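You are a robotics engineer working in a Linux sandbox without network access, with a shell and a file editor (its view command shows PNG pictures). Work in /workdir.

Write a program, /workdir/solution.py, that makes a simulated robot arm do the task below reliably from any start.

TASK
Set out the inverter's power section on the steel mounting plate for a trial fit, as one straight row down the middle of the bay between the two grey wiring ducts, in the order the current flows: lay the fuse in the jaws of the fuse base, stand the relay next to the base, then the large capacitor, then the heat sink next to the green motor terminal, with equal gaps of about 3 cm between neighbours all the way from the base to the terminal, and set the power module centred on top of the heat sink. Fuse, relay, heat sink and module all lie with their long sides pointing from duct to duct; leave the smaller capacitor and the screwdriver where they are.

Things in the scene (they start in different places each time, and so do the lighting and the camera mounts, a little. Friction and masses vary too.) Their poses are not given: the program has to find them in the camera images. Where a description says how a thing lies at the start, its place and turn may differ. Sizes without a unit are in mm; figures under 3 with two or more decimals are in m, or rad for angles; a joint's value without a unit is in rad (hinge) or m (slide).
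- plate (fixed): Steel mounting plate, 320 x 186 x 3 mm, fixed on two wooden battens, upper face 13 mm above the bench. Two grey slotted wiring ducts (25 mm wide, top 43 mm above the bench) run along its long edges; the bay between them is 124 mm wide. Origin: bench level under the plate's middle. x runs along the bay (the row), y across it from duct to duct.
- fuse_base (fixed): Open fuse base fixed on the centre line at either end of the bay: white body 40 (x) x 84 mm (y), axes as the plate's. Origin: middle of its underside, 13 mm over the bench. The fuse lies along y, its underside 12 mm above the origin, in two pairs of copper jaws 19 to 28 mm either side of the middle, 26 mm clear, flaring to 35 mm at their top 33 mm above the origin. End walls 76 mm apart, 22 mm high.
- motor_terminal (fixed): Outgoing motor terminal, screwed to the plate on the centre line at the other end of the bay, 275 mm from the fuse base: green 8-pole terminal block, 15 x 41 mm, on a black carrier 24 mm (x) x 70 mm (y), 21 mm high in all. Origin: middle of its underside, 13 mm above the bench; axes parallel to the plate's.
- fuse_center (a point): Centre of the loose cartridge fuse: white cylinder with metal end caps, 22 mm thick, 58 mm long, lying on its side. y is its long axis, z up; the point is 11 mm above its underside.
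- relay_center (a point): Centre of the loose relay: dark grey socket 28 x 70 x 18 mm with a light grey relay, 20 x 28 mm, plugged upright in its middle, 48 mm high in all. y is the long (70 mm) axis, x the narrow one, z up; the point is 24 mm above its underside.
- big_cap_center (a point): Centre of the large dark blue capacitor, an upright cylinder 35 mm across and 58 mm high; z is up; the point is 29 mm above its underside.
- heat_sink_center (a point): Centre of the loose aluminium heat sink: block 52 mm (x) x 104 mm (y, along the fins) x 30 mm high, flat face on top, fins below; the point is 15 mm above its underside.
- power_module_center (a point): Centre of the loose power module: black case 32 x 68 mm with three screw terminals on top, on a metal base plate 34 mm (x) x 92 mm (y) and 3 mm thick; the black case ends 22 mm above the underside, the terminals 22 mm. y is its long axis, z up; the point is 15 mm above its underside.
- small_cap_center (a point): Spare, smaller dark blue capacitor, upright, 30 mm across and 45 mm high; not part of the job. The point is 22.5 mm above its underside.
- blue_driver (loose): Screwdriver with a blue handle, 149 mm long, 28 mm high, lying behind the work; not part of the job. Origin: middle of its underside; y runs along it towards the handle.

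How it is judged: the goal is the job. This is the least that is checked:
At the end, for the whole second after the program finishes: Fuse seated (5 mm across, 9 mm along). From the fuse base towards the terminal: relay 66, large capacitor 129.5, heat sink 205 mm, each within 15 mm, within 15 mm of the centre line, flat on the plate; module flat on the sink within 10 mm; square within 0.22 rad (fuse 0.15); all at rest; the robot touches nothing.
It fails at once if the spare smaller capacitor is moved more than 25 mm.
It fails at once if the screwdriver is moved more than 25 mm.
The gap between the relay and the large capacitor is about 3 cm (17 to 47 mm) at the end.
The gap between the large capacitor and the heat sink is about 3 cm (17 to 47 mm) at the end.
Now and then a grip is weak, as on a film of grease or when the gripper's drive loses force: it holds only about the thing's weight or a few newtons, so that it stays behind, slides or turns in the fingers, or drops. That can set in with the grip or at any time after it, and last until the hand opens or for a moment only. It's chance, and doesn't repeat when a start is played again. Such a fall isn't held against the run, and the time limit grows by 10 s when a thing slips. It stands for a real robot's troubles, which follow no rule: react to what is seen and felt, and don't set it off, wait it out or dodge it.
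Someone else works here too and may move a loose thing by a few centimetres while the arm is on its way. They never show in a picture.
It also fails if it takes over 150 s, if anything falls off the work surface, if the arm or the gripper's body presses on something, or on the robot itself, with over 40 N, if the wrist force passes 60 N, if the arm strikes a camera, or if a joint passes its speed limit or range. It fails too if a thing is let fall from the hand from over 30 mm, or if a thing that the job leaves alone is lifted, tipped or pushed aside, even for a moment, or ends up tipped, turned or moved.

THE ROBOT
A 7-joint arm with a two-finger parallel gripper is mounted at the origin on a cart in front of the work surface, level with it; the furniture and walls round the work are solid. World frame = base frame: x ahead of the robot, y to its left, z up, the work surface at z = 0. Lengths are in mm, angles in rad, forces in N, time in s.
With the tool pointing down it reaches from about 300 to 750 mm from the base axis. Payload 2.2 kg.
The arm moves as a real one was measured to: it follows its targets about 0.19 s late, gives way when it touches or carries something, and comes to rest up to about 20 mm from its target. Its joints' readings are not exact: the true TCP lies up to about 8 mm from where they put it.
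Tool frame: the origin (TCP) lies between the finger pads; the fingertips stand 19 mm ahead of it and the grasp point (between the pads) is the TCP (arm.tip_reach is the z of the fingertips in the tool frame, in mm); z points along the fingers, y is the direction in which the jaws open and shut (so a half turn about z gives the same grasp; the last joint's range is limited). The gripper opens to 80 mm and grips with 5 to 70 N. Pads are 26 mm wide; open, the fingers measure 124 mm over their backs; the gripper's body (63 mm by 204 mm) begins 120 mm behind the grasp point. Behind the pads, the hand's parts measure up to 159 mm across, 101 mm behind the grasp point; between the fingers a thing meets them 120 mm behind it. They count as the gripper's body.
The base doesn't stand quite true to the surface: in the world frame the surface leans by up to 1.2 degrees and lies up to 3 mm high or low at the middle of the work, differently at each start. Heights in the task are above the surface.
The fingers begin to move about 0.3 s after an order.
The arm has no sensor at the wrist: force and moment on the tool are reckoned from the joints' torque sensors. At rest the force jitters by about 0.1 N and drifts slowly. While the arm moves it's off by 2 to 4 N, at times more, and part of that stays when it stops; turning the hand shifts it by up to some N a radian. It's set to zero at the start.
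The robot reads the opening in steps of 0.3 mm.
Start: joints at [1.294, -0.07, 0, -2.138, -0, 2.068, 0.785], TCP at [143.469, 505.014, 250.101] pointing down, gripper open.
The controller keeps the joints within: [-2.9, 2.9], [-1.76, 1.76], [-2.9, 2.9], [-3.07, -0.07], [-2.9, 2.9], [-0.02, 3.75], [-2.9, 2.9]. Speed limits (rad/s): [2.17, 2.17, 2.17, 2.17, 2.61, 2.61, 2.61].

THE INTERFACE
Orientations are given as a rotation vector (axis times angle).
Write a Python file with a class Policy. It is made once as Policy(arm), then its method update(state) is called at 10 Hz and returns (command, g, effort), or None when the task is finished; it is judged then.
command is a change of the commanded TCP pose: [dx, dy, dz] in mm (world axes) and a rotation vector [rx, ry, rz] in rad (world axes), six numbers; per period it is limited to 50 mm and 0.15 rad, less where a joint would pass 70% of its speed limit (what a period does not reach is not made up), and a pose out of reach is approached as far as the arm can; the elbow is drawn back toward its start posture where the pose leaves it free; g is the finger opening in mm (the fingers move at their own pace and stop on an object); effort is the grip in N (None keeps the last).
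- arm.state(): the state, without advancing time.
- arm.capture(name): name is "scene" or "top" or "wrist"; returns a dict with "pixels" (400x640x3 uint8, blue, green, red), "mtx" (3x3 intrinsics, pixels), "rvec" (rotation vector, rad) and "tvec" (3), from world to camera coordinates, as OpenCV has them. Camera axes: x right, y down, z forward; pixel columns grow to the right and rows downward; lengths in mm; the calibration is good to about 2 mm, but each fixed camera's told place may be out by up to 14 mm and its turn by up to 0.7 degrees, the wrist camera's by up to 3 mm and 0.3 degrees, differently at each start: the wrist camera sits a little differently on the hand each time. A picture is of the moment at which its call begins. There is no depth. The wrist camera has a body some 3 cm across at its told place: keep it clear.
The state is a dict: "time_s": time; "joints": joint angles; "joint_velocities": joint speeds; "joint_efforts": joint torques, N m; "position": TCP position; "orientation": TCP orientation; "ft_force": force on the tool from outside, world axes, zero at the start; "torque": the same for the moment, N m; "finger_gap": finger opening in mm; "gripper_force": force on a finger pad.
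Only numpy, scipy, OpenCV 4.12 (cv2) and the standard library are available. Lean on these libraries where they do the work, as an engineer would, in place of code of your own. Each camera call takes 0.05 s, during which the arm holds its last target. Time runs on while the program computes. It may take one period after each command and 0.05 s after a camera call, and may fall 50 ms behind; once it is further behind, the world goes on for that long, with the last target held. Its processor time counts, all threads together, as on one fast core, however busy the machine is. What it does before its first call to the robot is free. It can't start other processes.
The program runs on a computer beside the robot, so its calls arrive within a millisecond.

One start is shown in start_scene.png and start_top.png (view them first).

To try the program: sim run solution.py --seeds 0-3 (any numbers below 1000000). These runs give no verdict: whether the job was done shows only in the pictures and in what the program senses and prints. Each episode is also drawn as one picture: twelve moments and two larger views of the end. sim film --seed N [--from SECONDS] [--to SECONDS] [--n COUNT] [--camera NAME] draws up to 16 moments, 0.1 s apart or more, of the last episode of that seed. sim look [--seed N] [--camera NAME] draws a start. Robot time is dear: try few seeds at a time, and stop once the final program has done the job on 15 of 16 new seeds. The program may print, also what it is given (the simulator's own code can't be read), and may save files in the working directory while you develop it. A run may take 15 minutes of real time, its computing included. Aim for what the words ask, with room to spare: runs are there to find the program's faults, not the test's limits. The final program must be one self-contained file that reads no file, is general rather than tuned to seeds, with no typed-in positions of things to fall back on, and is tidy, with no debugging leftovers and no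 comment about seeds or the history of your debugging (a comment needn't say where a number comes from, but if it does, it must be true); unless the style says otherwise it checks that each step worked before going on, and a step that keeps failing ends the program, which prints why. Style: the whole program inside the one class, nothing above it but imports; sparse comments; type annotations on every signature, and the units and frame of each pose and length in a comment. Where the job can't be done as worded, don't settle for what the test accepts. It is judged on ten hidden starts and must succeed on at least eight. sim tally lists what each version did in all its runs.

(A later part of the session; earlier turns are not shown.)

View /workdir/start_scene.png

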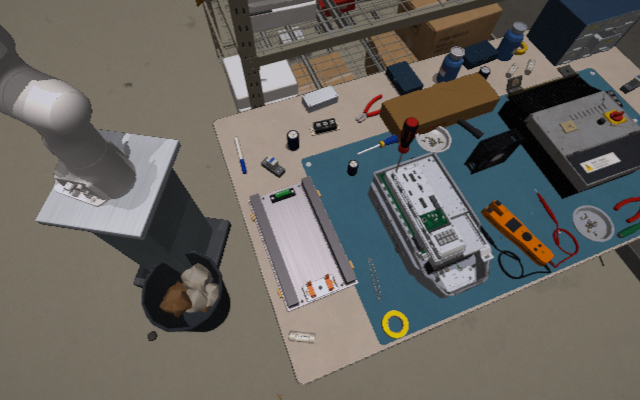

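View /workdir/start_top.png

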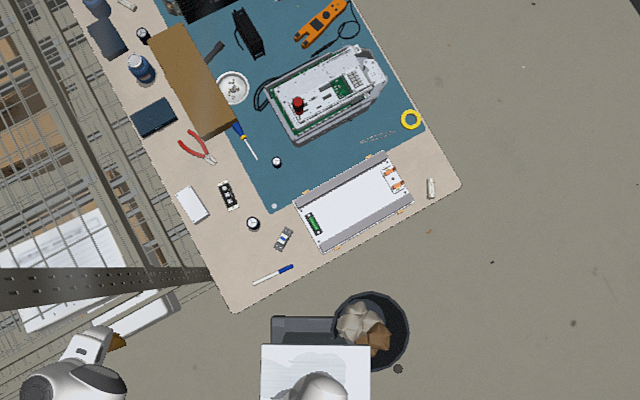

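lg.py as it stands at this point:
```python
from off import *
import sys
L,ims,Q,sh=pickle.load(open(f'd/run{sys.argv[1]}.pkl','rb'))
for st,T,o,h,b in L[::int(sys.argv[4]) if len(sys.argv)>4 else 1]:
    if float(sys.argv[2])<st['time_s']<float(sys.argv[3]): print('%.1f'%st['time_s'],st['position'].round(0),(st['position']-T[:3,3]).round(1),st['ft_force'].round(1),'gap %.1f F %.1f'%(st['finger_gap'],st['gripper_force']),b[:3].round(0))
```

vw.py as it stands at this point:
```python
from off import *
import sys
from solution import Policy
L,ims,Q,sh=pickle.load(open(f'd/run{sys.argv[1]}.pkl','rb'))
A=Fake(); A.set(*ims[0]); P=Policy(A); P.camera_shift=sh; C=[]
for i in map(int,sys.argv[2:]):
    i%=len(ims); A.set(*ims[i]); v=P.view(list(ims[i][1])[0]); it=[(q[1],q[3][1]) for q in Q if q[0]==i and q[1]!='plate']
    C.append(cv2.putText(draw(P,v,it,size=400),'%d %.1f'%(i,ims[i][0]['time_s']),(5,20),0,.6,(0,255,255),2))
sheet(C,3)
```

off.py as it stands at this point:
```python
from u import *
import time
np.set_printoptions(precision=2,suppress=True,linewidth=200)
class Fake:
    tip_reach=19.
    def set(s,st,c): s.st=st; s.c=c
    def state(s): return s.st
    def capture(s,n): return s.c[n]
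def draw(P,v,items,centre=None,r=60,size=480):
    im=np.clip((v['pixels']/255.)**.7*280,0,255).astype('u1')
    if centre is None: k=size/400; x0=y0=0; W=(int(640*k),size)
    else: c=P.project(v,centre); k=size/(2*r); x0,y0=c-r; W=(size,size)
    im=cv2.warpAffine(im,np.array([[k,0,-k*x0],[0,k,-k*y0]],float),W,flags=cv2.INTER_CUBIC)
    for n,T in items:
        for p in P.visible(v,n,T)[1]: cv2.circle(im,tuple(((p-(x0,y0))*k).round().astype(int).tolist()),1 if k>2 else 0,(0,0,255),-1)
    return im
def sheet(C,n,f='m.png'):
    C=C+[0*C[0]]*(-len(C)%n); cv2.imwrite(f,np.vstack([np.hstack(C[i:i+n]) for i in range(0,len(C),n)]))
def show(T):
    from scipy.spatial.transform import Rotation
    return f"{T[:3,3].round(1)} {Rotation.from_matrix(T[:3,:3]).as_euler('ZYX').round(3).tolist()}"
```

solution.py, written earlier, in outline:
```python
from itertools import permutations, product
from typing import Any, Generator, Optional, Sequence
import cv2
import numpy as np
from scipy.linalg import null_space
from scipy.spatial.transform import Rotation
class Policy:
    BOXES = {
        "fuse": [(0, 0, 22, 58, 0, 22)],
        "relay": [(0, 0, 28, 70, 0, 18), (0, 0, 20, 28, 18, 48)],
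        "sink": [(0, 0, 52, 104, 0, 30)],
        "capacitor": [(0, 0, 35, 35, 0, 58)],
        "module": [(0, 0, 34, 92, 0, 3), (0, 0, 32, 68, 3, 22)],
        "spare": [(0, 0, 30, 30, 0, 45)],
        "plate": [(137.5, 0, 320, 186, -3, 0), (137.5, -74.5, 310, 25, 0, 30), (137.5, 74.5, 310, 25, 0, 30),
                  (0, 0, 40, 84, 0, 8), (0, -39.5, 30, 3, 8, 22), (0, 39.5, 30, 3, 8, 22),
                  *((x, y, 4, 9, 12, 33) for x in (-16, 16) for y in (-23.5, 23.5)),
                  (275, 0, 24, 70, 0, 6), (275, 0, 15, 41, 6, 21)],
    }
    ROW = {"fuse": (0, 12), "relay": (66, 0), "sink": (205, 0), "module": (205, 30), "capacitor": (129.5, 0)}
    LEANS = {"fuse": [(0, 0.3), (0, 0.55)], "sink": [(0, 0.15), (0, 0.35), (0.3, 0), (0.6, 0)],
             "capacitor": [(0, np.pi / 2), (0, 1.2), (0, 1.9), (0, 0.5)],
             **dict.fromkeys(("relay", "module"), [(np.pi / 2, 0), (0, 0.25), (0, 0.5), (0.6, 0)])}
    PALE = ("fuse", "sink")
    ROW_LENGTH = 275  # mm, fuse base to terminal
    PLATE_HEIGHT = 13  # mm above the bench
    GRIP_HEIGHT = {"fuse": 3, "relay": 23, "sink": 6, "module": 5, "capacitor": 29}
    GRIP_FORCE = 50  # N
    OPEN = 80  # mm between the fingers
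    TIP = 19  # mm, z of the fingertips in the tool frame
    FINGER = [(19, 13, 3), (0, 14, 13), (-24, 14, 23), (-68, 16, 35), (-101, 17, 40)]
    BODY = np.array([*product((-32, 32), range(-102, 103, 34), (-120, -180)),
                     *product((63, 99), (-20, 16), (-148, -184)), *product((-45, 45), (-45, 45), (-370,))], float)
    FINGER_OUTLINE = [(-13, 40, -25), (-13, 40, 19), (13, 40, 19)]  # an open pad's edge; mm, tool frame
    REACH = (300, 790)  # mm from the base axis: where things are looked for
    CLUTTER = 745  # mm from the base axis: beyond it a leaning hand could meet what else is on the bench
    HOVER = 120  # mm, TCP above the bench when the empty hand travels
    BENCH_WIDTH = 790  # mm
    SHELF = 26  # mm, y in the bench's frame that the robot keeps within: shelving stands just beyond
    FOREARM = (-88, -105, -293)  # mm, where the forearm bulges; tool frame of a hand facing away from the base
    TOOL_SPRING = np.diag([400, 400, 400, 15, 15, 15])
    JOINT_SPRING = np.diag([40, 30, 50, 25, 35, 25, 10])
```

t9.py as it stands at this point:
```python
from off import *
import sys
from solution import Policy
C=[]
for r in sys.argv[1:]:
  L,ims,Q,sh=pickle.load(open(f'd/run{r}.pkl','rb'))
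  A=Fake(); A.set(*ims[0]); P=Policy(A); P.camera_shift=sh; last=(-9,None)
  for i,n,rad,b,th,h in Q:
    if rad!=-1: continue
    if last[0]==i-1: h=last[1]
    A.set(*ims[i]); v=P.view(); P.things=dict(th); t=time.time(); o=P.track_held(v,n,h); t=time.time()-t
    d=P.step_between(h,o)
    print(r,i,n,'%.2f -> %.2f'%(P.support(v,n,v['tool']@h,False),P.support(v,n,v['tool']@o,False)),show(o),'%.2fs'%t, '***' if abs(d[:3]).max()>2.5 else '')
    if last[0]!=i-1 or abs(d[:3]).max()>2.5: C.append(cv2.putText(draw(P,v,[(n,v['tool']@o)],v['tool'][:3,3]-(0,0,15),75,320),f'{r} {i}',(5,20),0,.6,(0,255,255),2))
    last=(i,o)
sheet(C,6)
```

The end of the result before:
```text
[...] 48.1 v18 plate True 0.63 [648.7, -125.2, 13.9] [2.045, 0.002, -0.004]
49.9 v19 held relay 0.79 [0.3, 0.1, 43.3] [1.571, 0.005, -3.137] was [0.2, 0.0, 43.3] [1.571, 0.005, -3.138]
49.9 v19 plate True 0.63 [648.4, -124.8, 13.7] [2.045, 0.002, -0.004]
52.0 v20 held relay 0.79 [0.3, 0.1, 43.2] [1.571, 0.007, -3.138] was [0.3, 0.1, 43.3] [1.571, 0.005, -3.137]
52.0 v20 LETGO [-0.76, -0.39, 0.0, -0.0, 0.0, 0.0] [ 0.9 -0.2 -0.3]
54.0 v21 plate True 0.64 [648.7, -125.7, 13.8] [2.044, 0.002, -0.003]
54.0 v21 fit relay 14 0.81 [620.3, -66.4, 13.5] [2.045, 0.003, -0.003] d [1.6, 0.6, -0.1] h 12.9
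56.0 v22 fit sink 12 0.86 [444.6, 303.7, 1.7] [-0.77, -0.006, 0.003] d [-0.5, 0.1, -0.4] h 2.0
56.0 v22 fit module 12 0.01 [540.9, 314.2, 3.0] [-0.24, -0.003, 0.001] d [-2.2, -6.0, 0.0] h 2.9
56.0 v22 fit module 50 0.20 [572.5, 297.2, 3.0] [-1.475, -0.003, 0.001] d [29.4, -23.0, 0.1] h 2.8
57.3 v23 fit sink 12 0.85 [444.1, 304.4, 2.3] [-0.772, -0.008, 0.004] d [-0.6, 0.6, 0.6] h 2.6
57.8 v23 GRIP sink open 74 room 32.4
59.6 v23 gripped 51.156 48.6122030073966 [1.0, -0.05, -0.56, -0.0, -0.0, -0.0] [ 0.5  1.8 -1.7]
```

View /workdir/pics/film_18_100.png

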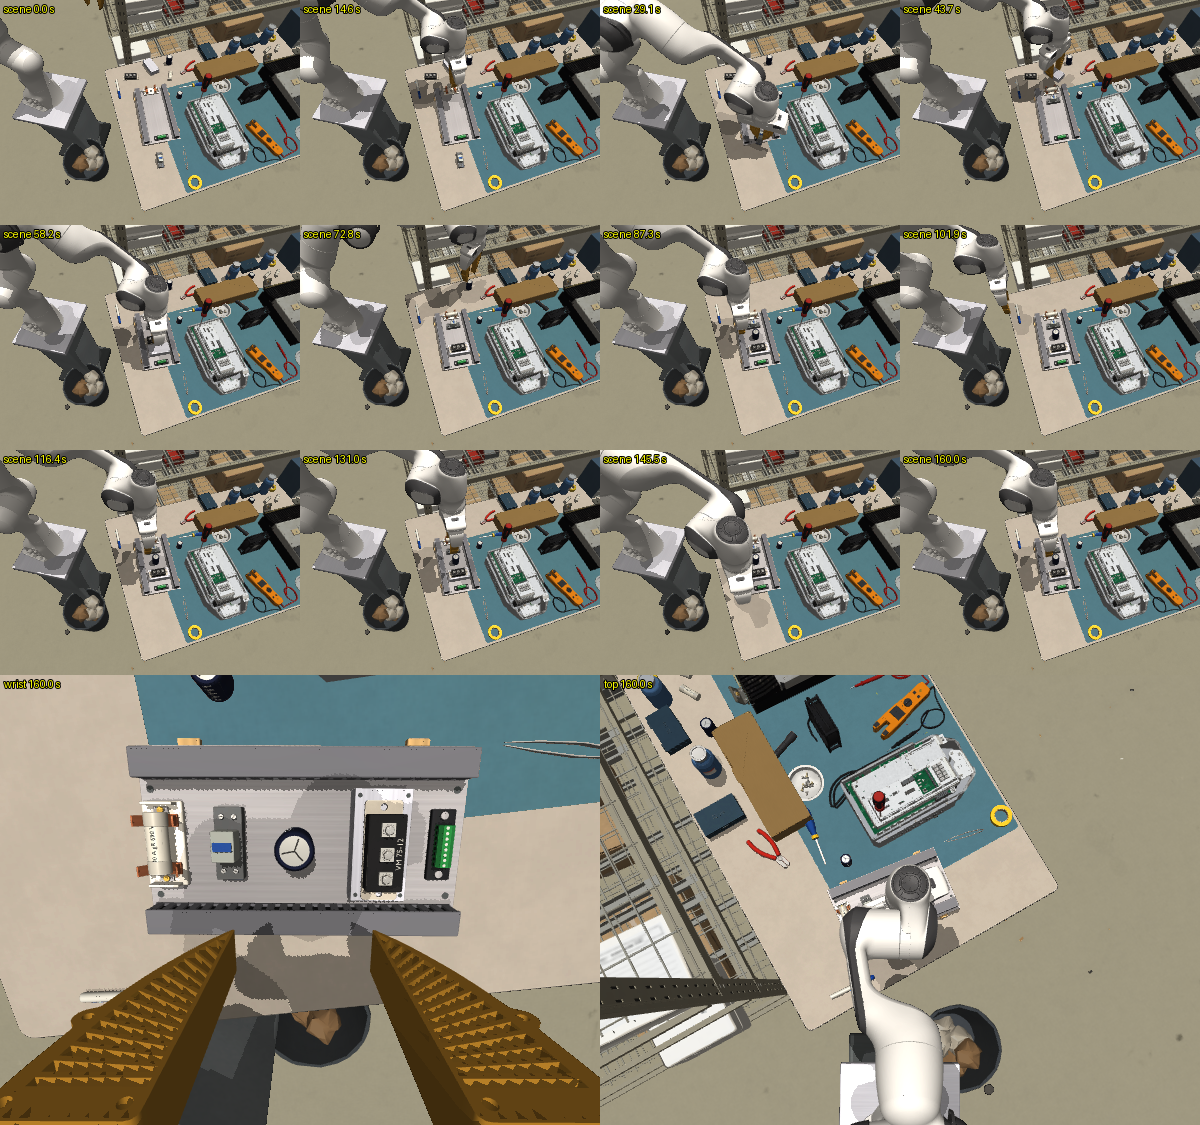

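```bash
cd /workdir && export OMP_NUM_THREADS=1 && python3 lg.py 100 58.5 66 2; grep "fit sink\|held sink\|LETGO" d/run100.txt | cut -c1-160; grep "module" d/run102.txt | cut -c1-140; python3 vw.py 102 1 2 8 44 14 33
```

View /workdir/m.png

```text
58.6 [626. -49. 102.] [-1.4 -1.  -3. ] [-2.8  0.2 -0.5] gap 30.2 F 50.0 [-0.  2.  5.]
58.8 [626. -45. 102.] [-0.7  3.3  8.8] [-1.8 -0.1 -0.4] gap 30.2 F 50.0 [0. 2. 6.]
59.0 [626. -45. 100.] [-1.4  3.  18.5] [-1.6  0.5 -0.9] gap 30.2 F 50.0 [0. 1. 6.]
59.2 [626. -48.  88.] [-0.7  0.2  6.5] [-1.4 -0.6  0.2] gap 30.2 F 50.0 [1. 1. 6.]
59.4 [625. -47.  80.] [-1.4  0.9 -1.3] [-1.4 -0.1  0.4] gap 30.2 F 50.0 [1. 1. 6.]
59.7 [626. -46.  80.] [-0.8  2.1 -1.4] [-1.1  0.4  0.2] gap 30.2 F 50.0 [ 1. -0.  6.]
59.9 [626. -48.  80.] [-0.8 -0.  -1.4] [-1.4  0.7 -0.3] gap 30.2 F 50.0 [ 2. -0.  7.]
60.1 [626. -47.  80.] [-0.4  0.5  3.3] [-2.1  0.9  0.3] gap 30.5 F 13.3 [ 2. -0.  7.]
60.3 [629. -47.  80.] [ 2.5  1.2 12.2] [-1.3  0.8  2.2] gap 30.5 F 13.1 [ 1. -1.  7.]
60.5 [629. -47.  79.] [ 2.4  0.9 15.8] [-0.6  1.2  2.9] gap 30.7 F 13.1 [ 1. -1.  6.]
60.7 [630. -47.  76.] [3.1 0.6 0.1] [-2.3  0.9  7.4] gap 28.0 F 50.0 [-0. -1.  6.]
60.9 [630. -47.  77.] [3.3 0.6 0.4] [-1.5  1.2  2.1] gap 28.0 F 50.0 [-1. -1.  6.]
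61.1 [630. -48.  77.] [ 1.6 -0.3 -7.3] [-1.2  1.3  1.7] gap 28.0 F 50.0 [-2. -1.  6.]
61.3 [627. -48.  79.] [ -2.6  -0.9 -13.1] [-2.1  1.  -0.5] gap 28.0 F 50.0 [-2. -1.  6.]
61.5 [630. -47.  87.] [ 0.3  0.  -4.4] [-1.8  1.1  0.1] gap 28.0 F 50.0 [-3. -1.  6.]
61.7 [632. -48.  91.] [2.7 0.  2.3] [-1.9  1.8  0.3] gap 28.0 F 50.0 [-3. -1.  7.]
62.0 [630. -48.  90.] [3.8 0.1 8.5] [-2.4  0.9  0.8] gap 28.0 F 50.0 [-3. -1.  7.]
62.2 [624. -48.  83.] [-2.1  0.2  1.8] [0.4 1.6 0.5] gap 28.0 F 50.0 [-3. -1.  7.]
62.4 [623. -48.  82.] [-3.1  0.5  0.8] [0.5 2.3 0.7] gap 28.0 F 50.0 [-2. -1.  7.]
62.6 [623. -48.  82.] [-3.2  0.6  0.8] [0.3 2.  0.1] gap 28.0 F 50.0 [-1. -1.  7.]
62.8 [623. -48.  82.] [-3.2 -0.   0.6] [0.2 2.1 0.3] gap 28.0 F 50.0 [ 0. -1.  7.]
63.0 [624. -48.  82.] [-2.5  0.4  0.8] [-0.2  2.1  0.2] gap 28.0 F 50.0 [ 1. -1.  6.]
63.2 [624. -48.  82.] [-2.4 -0.   0.7] [ 0.1  2.4 -0.1] gap 28.0 F 50.0 [ 2. -1.  6.]
63.4 [624. -48.  82.] [-2.3  0.1  0.6] [0.2 2.  0.3] gap 28.0 F 50.0 [ 2. -2.  6.]
63.6 [624. -48.  82.] [-2.   0.4  0.6] [0.  2.1 0.4] gap 28.0 F 50.0 [ 3. -2.  6.]
63.8 [625. -48.  82.] [-1.6  0.1  0.5] [-0.8  1.9  0.4] gap 28.0 F 50.0 [ 4. -2.  6.]
64.0 [625. -48.  82.] [-1.4  0.   0.4] [-0.7  1.9  0.4] gap 28.0 F 50.0 [ 4. -2.  5.]
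64.2 [625. -48.  82.] [-1.4  0.4  5.1] [-0.6  2.   0.8] gap 28.0 F 50.0 [ 4. -2.  5.]
64.4 [627. -48.  78.] [ 0.8 -0.2 10.2] [-0.1  1.8  0.7] gap 28.0 F 50.0 [ 4. -2.  6.]
64.6 [628. -48.  77.] [ 1.4 -0.5 13. ] [-0.5  1.5  6. ] gap 28.0 F 50.0 [ 4. -2.  5.]
64.8 [628. -49.  76.] [ 1.9 -0.5 12.8] [-0.8  1.5  9.5] gap 28.0 F 50.0 [ 4. -1.  4.]
65.0 [629. -49.  76.] [ 2.1 -0.5 12.8] [-0.7  1.4  9.6] gap 28.0 F 50.0 [ 3. -1.  2.]
65.3 [629. -49.  76.] [ 1.4 -0.4  3. ] [-0.9  1.5 10.2] gap 28.0 F 50.0 [ 2. -1.  1.]
65.5 [629. -48.  77.] [  0.6  -0.  -11.8] [0.1 1.2 4. ] gap 28.0 F 50.0 [ 2. -1. -1.]
65.7 [630. -48.  78.] [  1.7   0.3 -13.5] [1.  1.5 0.4] gap 28.0 F 50.0 [ 1. -1. -0.]
65.9 [632. -48.  82.] [ 3.4  0.2 -9.8] [0.9 3.3 0.1] gap 28.0 F 50.0 [ 0. -1.  1.]
0.0 v1 fit sink 520 0.73 [493.8, 299.1, -0.2] [0.75, -0.0, 0.0] d [-92.2, 300.1, -0.2] h -0.2
5.3 v2 fit sink 12 0.86 [507.0, 321.4, 3.2] [0.751, 0.0, 0.018] d [-1.1, -0.7, -5.7] h -5.9
7.7 v3 fit sink 12 0.90 [505.4, 320.9, 0.8] [0.741, -0.002, 0.017] d [-1.6, -0.5, -2.4] h -8.3
18.4 v7 LETGO [2.0, 1.01, 0.0, 0.0, -0.0, 0.0] [-2.7  1.1  5.2]
33.9 v13 LETGO [-0.84, -0.1, 0.0, -0.0, 0.0, -0.0] [-1.4  1.7  1.2]
38.0 v15 fit sink 12 0.84 [505.2, 322.8, 1.4] [0.748, -0.002, 0.016] d [-0.2, 2.0, 0.6] h -7.5
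39.4 v16 fit sink 12 0.85 [504.4, 323.2, 1.7] [0.749, -0.002, 0.014] d [-0.8, 0.4, 0.4] h -7.2
45.1 v17 held sink 0.81 [-0.2, 0.7, 24.7] [-1.572, -0.025, 3.097] was [0.4, 1.3, 25.0] [-1.571, -0.013, 3.098]
46.6 v18 held sink 0.75 [-0.1, 0.4, 24.6] [-1.572, -0.019, 3.094] was [-0.2, 0.7, 24.7] [-1.572, -0.025, 3.097]
47.8 v19 held sink 0.75 [-0.0, 0.4, 24.4] [-1.572, -0.019, 3.095] was [-0.1, 0.4, 24.6] [-1.572, -0.019, 3.094]
47.8 v19 LETGO [-0.96, 0.91, 0.0, 0.0, 0.0, 0.0] [-1.4  0.9 -0.1]
50.0 v20 fit sink 14 0.75 [625.7, -48.0, 16.6] [-1.173, 0.012, -0.01] d [2.0, -4.2, -0.4] h 12.7
68.9 v31 LETGO [-2.79, 0.16, 0.0, 0.0, 0.0, 0.0] [-3.8  3.   5. ]
83.2 v37 LETGO [-1.66, -0.02, 0.0, -0.0, -0.0, -0.0] [-2.4  3.6  3.7]
86.3 v39 fit sink 14 0.75 [626.4, -48.3, 17.0] [-1.173, 0.001, -0.009] d [2.0, -4.1, -0.1] h 12.9
108.5 v49 LETGO [3.35, -1.48, 3.94, 0.0, -0.01, 0.0] [-0.9  2.1  0.4]
134.6 v57 LETGO [-2.78, 2.3, -2.57, 0.0, 0.01, -0.0] [-3.1  1.8  1.2]
153.8 v65 LETGO [-0.64, -3.22, -1.89, -0.0, 0.0, -0.01] [-2.2  1.4  2.3]
0.0 v1 fit module 520 0.60 [554.0, 329.2, 0.0] [-0.243, -0.0, 0.0] d [-44.0, 320.3, 0.0] h 0.0
5.2 v2 fit module 12 0.16 [552.4, 325.5, 3.0] [-0.084, -0.003, 0.001] d [9.2, 5.3, 0.0] h 0.0
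40.7 v16 fit module 12 0.17 [552.5, 319.5, 3.2] [-0.222, -0.004, 0.001] d [9.3, -0.7, 0.2] h 1.8
40.7 v16 fit module 50 0.27 [515.4, 293.8, 2.7] [-0.114, -0.003, 0.001] d [-27.7, -26.4, -0.2] h 1.5
56.0 v22 fit module 12 0.01 [540.9, 314.2, 3.0] [-0.24, -0.003, 0.001] d [-2.2, -6.0, 0.0] h 2.9
56.0 v22 fit module 50 0.20 [572.5, 297.2, 3.0] [-1.475, -0.003, 0.001] d [29.4, -23.0, 0.1] h 2.8
69.6 v28 fit module 12 0.07 [538.6, 316.4, 3.1] [-0.403, -0.003, 0.001] d [-4.5, -3.8, 0.1] h 2.0
69.6 v28 fit module 70 0.26 [581.8, 277.5, 3.0] [0.082, -0.003, 0.001] d [38.6, -42.7, 0.0] h 1.8
78.3 v32 fit module 12 0.82 [418.9, 206.4, 3.4] [1.282, -0.022, 0.003] d [-0.1, 0.7, -0.1] h 0.0
79.9 v33 fit module 12 0.83 [417.9, 207.3, 2.4] [1.278, -0.023, 0.002] d [-1.0, 0.9, -1.0] h -1.0
80.9 v33 GRIP module open 54 room 60.0
85.0 v34 held module 0.83 [-0.5, -0.5, 23.2] [-1.576, 0.025, 3.139] was [-0.2, -0.7, 23.1] [-1.574, 0.024, -3.141]
85.9 v35 held module 0.82 [-0.5, -0.4, 23.2] [-1.577, 0.025, 3.136] was [-0.5, -0.5, 23.2] [-1.576, 0.025, 3.139]
87.4 v36 held module 0.83 [-0.5, -0.5, 23.2] [-1.576, 0.027, 3.133] was [-0.5, -0.4, 23.2] [-1.577, 0.025, 3.136]
89.2 v37 fit module 14 0.86 [557.2, 58.8, 44.9] [2.049, 0.001, -0.005] d [1.9, 0.3, 0.2] h 42.9
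104.5 v44 fit module 14 0.85 [556.9, 55.6, 43.6] [2.049, 0.003, -0.005] d [1.9, 0.1, 0.2] h 43.0
127.8 v56 fit module 14 0.85 [556.8, 55.7, 43.7] [2.052, 0.004, -0.003] d [1.3, 1.2, 0.2] h 43.1
```

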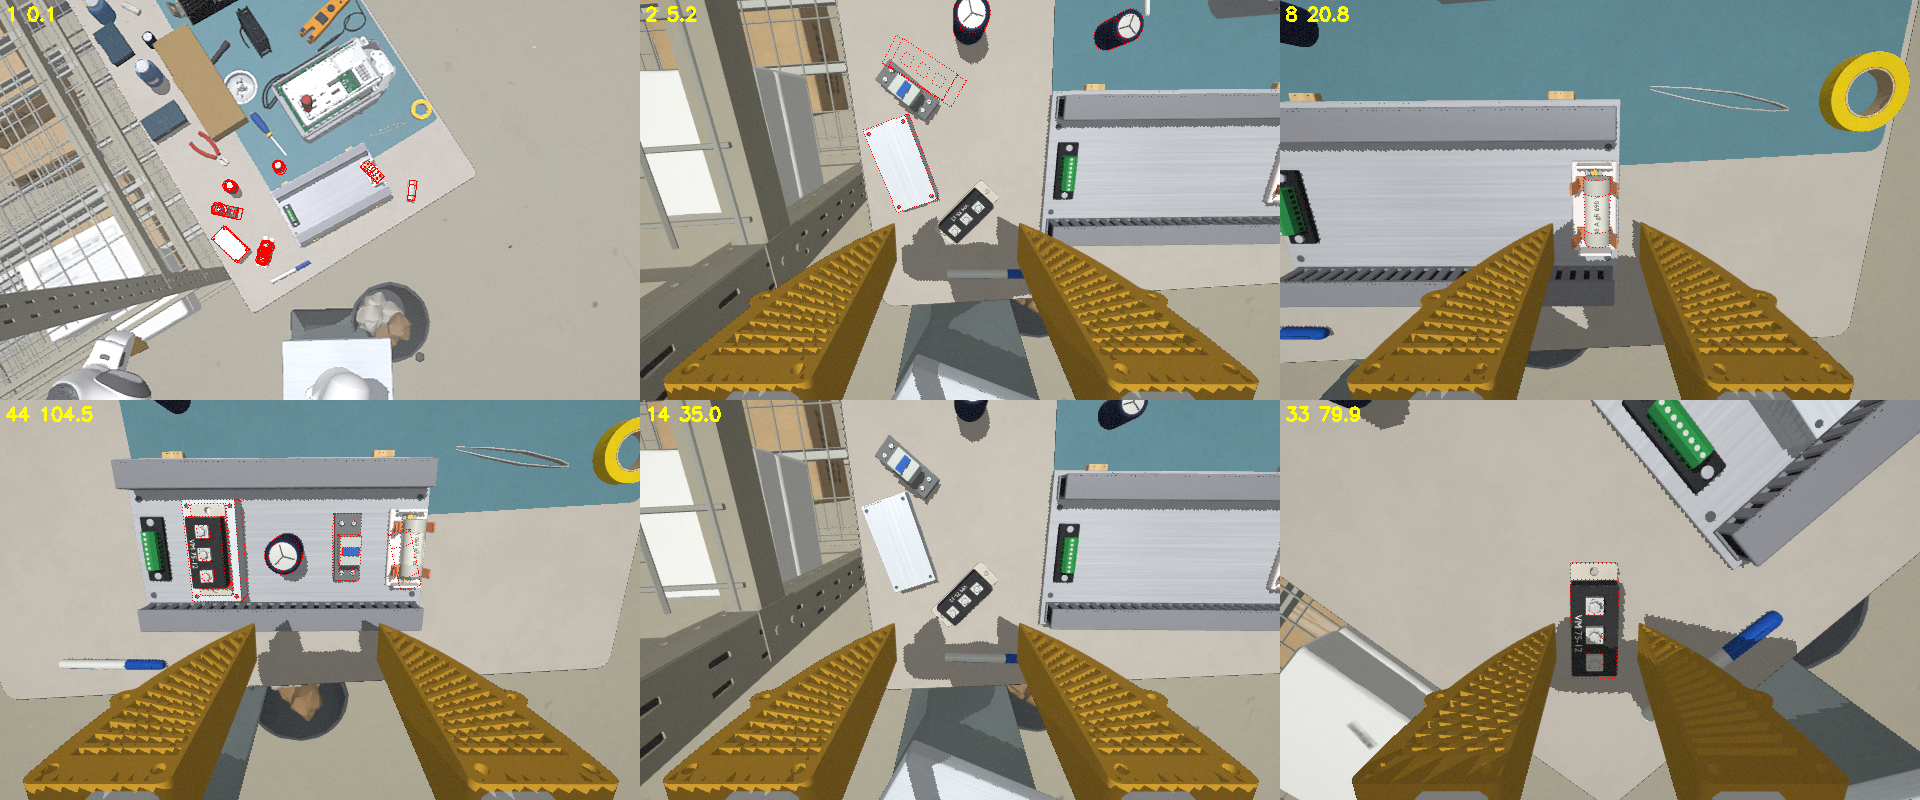

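```bash
cd /workdir && export OMP_NUM_THREADS=1 && cat > t11.py <<'E'
from off import *
import sys
from solution import Policy
C=[]
for r,idx in (('100',(23,25,28,32,35)),('101',(23,26,29,32)),('102',(33,34,37,18,5,8))):
  L,ims,Q,sh=pickle.load(open(f'd/run{r}.pkl','rb'))
  A=Fake(); A.set(*ims[0]); P=Policy(A); P.camera_shift=sh
  for i in idx:
    q=[q for q in Q if q[0]==i and q[1]!='plate'][0]; A.set(*ims[i]); v=P.view(); n,T=q[1],q[3][1]
    C.append(cv2.putText(draw(P,v,[(n,T)],P.centre(n,T),90 if n=='module' else 65,480),f'{r} {i}',(5,20),0,.6,(0,255,255),2)[:,90:390])
sheet(C,6)
E
python3 t11.py
```

View /workdir/m.png

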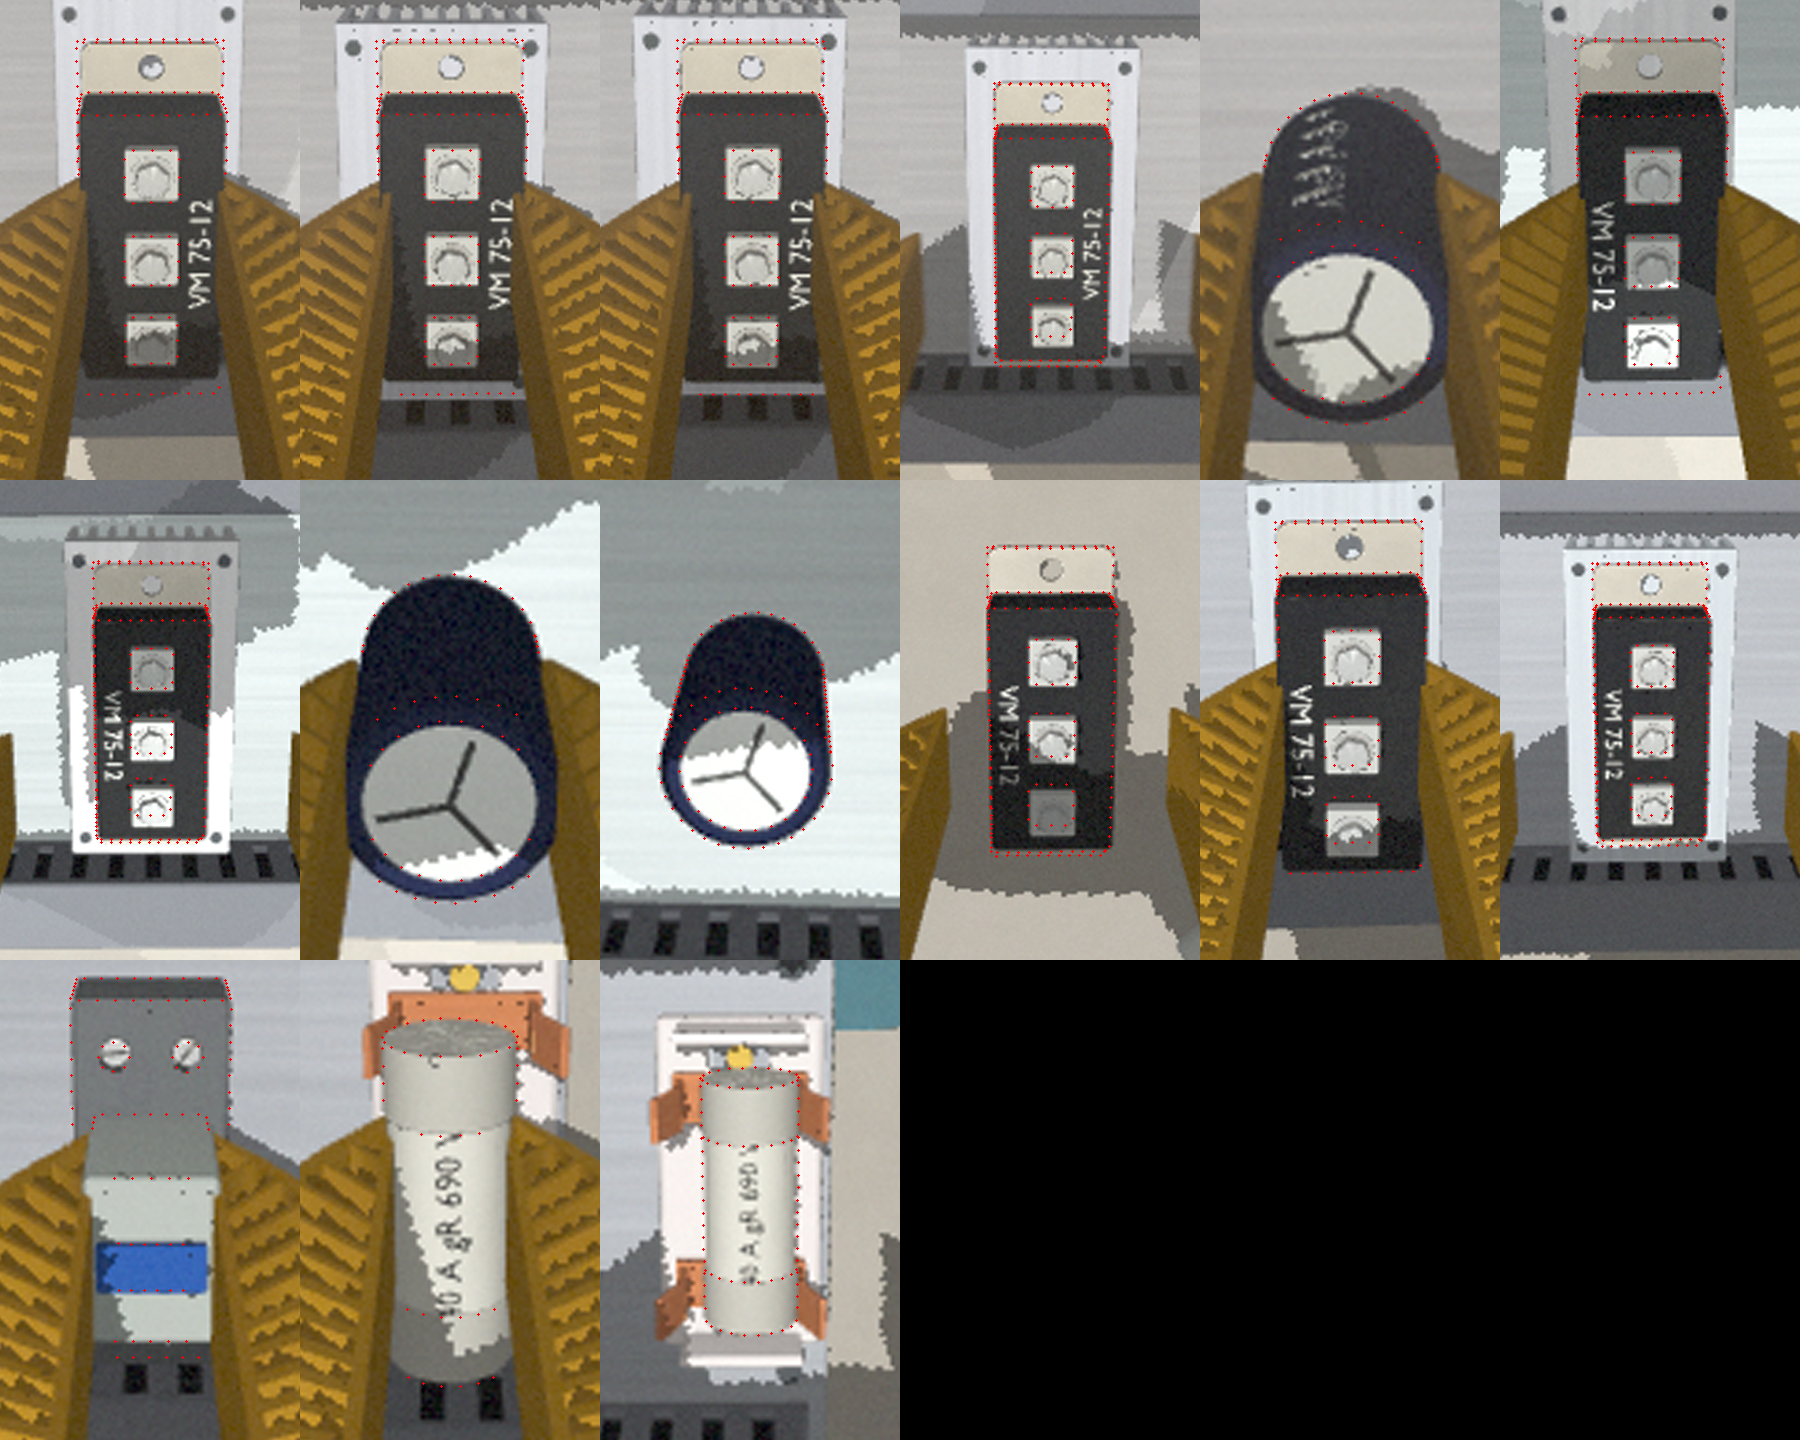

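```bash
cd /workdir && export OMP_NUM_THREADS=1 && cat > t12.py <<'E'
from off import *
import sys
from solution import Policy
for r in sys.argv[1:]:
  L,ims,Q,sh=pickle.load(open(f'd/run{r}.pkl','rb'))
  A=Fake(); A.set(*ims[0]); P=Policy(A); P.camera_shift=sh; done=set()
  for k,(i,n,rad,b,th,h) in enumerate(Q):
    if rad!=-1 or n in done: continue
    done.add(n); out=[]
    for j in (i-2,i-1,i):
      qs=[q for q in Q if q[0]==j and q[1]==n]
      if not qs: continue
      A.set(*ims[j]); v=P.view(); P.things=dict(qs[0][4]); T=v['tool']@h if j==i else qs[0][3][1]
      ray=P.centre(n,T)-v['eye']; ray/=ray[2]
      o=[P.refine(v,n,P.pose(*(d*ray))@T,(9,9,3,.003,.003,.2)) for d in (-12,-8,-4,0,4,8)]
      s=[P.support(v,n,p,False) for p in o]; m=int(np.argmax(s))
      out.append('z%5.1f dz%5.1f (%.2f/%.2f) %s'%(T[2,3],o[m][2,3]-T[2,3],s[m],P.support(v,n,T,False),np.array([p[2,3]-T[2,3] for p in o]).round().astype(int)))
    print(r,n[:4],' | '.join(out))
E
python3 t12.py 100 101 102 2 0 4 16
```

```text
100 fuse z  6.2 dz -5.3 (0.43/0.40) [-7 -5 -4 -1  1  4] | z  5.4 dz -3.6 (0.47/0.45) [-5 -4 -3 -1  0  2] | z 72.0 dz -2.8 (0.63/0.58) [-4 -3 -3 -2  0  4]
100 rela z  0.4 dz -7.3 (0.58/0.51) [-9 -7 -5 -2  0  3] | z -1.8 dz -0.7 (0.66/0.64) [-3 -3 -2 -1  0  1] | z 54.2 dz -2.2 (0.73/0.61) [-6 -4 -2 -1  0  0]
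100 sink z  1.4 dz  0.9 (0.75/0.73) [-1  0  0  0  0  1] | z  1.7 dz  0.7 (0.77/0.75) [-1  0  0  0  0  1] | z 80.0 dz  0.9 (0.71/0.37) [-9 -5 -1  1  1  3]
100 modu z 11.8 dz -8.7 (0.73/0.71) [-9 -7  0  1  2  3] | z 11.7 dz -8.4 (0.70/0.68) [-8 -2 -1  0  1  2] | z 78.6 dz -0.6 (0.74/0.73) [-5 -3 -2 -1  0  1]
100 capa z  4.3 dz -1.7 (0.85/0.84) [-2 -1  0  0  1  2] | z  4.2 dz -1.4 (0.85/0.84) [-1 -1 -1  0  0  1] | z 80.0 dz -2.1 (0.78/0.63) [-12  -2  -2  -1  -1   0]
101 fuse z  1.7 dz -0.9 (0.48/0.48) [-9 -6 -3 -1  1  4] | z  1.0 dz -0.5 (0.52/0.52) [-6 -3 -2 -1  0  1] | z 67.0 dz  0.8 (0.70/0.66) [-7  0  1  1  2  2]
101 rela z -0.1 dz -3.0 (0.72/0.71) [-5 -4 -3 -2 -1 -1] | z -1.8 dz -0.7 (0.76/0.76) [-2 -2 -1 -1  0  0] | z 58.7 dz -3.7 (0.80/0.59) [-4 -3 -2 -2 -1  1]
101 sink z -2.6 dz  0.5 (0.74/0.73) [-1 -1  0  0  0  1] | z -1.7 dz  0.4 (0.77/0.75) [-2  0  0  0  0  0] | z 58.6 dz  0.6 (0.78/0.73) [-10  -1   1   1   1   7]
101 modu z  1.4 dz -2.9 (0.77/0.72) [-6 -5 -3  4  5  6] | z  3.9 dz -8.4 (0.80/0.72) [-8 -7  0  1  2  2] | z 75.2 dz -5.5 (0.75/0.64) [-10  -5  -2   0   1   2]
101 capa z -3.3 dz -3.0 (0.88/0.87) [-3 -2  0  0  1  2] | z -3.8 dz -1.2 (0.87/0.87) [-2 -1  0  0  1  1] | z 78.2 dz -3.2 (0.80/0.74) [-3 -2 -2 -1 -1 -1]
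102 fuse z  1.9 dz -3.3 (0.49/0.47) [-8 -6 -3 -1  1  4] | z  0.0 dz -5.7 (0.46/0.45) [-6 -4 -2 -1  0  2] | z 63.1 dz -3.7 (0.62/0.45) [-4 -4 -3 -3 -2  5]
102 rela z  1.1 dz -3.9 (0.63/0.62) [-6 -4 -2 -1  1  3] | z  0.3 dz -0.2 (0.69/0.68) [-4 -2 -1  0  1  2] | z 58.8 dz  1.1 (0.70/0.66) [-6  0  0  1  1  1]
102 sink z  1.7 dz  1.3 (0.77/0.77) [-1 -1  0  0  0  1] | z  2.3 dz  0.6 (0.76/0.76) [-11   0   0   0   0   1] | z 55.3 dz  2.3 (0.76/0.74) [-11  -3   0   0   2   5]
102 modu z  3.4 dz -1.3 (0.74/0.73) [-2 -1 -1  0  2  3] | z  2.4 dz -1.7 (0.75/0.74) [-2 -2 -1  0  5  7] | z 71.2 dz -0.7 (0.75/0.71) [-5 -1 -1  0  1  6]
102 capa z  5.1 dz -0.5 (0.91/0.90) [-3 -1  0  1  2  2] | z  5.7 dz -1.1 (0.88/0.87) [-2 -1  0  0  1  1] | z 85.6 dz -2.7 (0.83/0.75) [-3 -3 -2 -1  0  0]
2 fuse z  3.8 dz -5.1 (0.47/0.48) [-11  -5  -1   1   3   5] | z  3.7 dz  1.3 (0.56/0.53) [-10  -7  -3  -1   1   3] | z 77.7 dz  2.4 (0.58/0.39) [-9 -4  0  2  2  3]
2 rela z  2.0 dz -4.7 (0.36/0.24) [-12  -8  -5  -2   1   4] | z  1.3 dz -1.7 (0.75/0.75) [-2 -1  0  0  0  1] | z 46.7 dz -1.1 (0.77/0.66) [-7 -2 -1 -1  0  0]
2 sink z  4.0 dz  0.4 (0.77/0.76) [-1 -1 -1  0  0  0] | z  4.7 dz  0.3 (0.82/0.81) [-1  0  0  0  0  0] | z 59.3 dz  1.1 (0.77/0.70) [-9 -8  1  1  1  3]
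2 modu z  6.2 dz -7.3 (0.77/0.73) [-7 -6 -1  1  3  4] | z  6.4 dz -7.9 (0.79/0.68) [-8 -2 -1  0  2  2] | z 80.5 dz -0.0 (0.72/0.72) [-11  -4  -2  -1   0   2]
2 capa z  6.5 dz -1.8 (0.90/0.89) [-2  0  0  1  2  3] | z  6.7 dz -1.9 (0.89/0.88) [-2 -1  0  0  1  1] | z 86.4 dz -2.3 (0.85/0.72) [-6 -2 -2 -1 -1  0]
0 fuse z  4.2 dz -0.9 (0.56/0.55) [-10  -6  -4  -2  -1   1] | z  2.1 dz -2.4 (0.60/0.60) [-6 -4 -2 -1 -1  0] | z 64.6 dz -1.1 (0.63/0.55) [-2 -1 -1  0  0  1]
0 rela z  8.1 dz -1.0 (0.67/0.67) [-3 -2 -1  0  0  1] | z  7.9 dz -1.5 (0.69/0.68) [-1 -1  0  0  0  1] | z 68.1 dz -2.2 (0.70/0.56) [-5 -3 -2 -1 -1  4]
0 sink z  7.3 dz  0.6 (0.69/0.69) [-3 -1 -1  0  0  1] | z  7.8 dz  0.4 (0.74/0.73) [-2  0  0  0  0  0] | z 64.8 dz  1.2 (0.80/0.70) [-9  0  1  1  1  3]
0 modu z  7.4 dz -1.3 (0.76/0.75) [-1 -1  0  1  2  5] | z  7.1 dz  0.0 (0.78/0.78) [-2 -1 -1  0  2  7] | z 71.5 dz  0.2 (0.76/0.64) [-6 -1 -1 -1  0  5]
0 capa z 10.1 dz -2.0 (0.88/0.86) [-2 -1  0  1  1  2] | z 10.5 dz -2.0 (0.86/0.86) [-2 -1 -1  0  0  1] | z 90.5 dz -6.3 (0.81/0.63) [-6 -5 -5 -4  3  8]
4 fuse z 16.3 dz -6.5 (0.51/0.45) [-8 -7 -5 -4 -2  1] | z 13.8 dz -3.0 (0.52/0.49) [-5 -4 -3 -2 -1 -1] | z 72.4 dz -4.6 (0.63/0.31) [-7 -6 -5 -5  1  4]
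4 rela z  4.6 dz -0.5 (0.70/0.69) [-4 -3 -1  0  0  1] | z  3.5 dz -2.8 (0.74/0.73) [-3 -2 -1  0  0  1] | z 64.9 dz -2.5 (0.72/0.56) [-4 -3 -3 -2 -1  4]
4 sink z  5.1 dz  0.1 (0.75/0.75) [-1 -1 -1  0  0  2] | z  5.2 dz  1.5 (0.75/0.74) [-1  0  0  0  0  2] | z 76.0 dz  1.0 (0.72/0.67) [-11  -6   1   1   1   6]
4 modu z  8.1 dz -2.3 (0.79/0.77) [-2 -1 -1  1  7  9] | z  9.9 dz -4.4 (0.77/0.73) [-4 -4  0  1  3  4] | z 72.4 dz -4.2 (0.78/0.73) [-11  -4  -1   1   3   4]
4 capa z  6.0 dz -0.9 (0.87/0.87) [-2 -1  0  1  1  1] | z  6.3 dz -3.2 (0.87/0.86) [-3 -1 -1 -1  0  1] | z 88.8 dz -4.3 (0.78/0.70) [-4 -3 -3 -2 -2 -1]
16 fuse z  3.2 dz -1.8 (0.52/0.51) [-11  -7  -4  -2   0   2] | z  2.7 dz -1.8 (0.46/0.45) [-6 -3 -2 -1  0  1] | z 80.7 dz -1.1 (0.57/0.30) [-11  -2  -2  -1  -1   3]
16 rela z  3.8 dz -2.6 (0.68/0.67) [-3 -2 -1 -1  0  0] | z  2.8 dz -1.5 (0.73/0.72) [-2 -1 -1  0  0  1] | z 64.1 dz -5.5 (0.67/0.35) [-13  -7  -6  -3   1   3]
16 sink z  9.7 dz -0.5 (0.70/0.70) [-2 -2 -1 -1 -1 -1] | z  9.2 dz  0.2 (0.73/0.72) [-3  0  0  0  0  0] | z 83.2 dz  0.7 (0.77/0.58) [-10  -9   0   1   1   8]
16 modu z  3.3 dz -3.7 (0.63/0.61) [-4 -3 -2 -2  0  1] | z  3.1 dz -0.9 (0.60/0.61) [-2 -2 -1 -1  0  4] | z 72.3 dz -0.4 (0.58/0.31) [-15  -1   0   0   0   9]
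16 capa z  5.5 dz -4.8 (0.86/0.84) [-5 -2 -2 -1  0  1] | z  4.8 dz -2.2 (0.85/0.84) [-2 -1 -1 -1  0  1] | z 82.7 dz -2.1 (0.79/0.74) [-4 -3 -3 -2 -2 -1]
```

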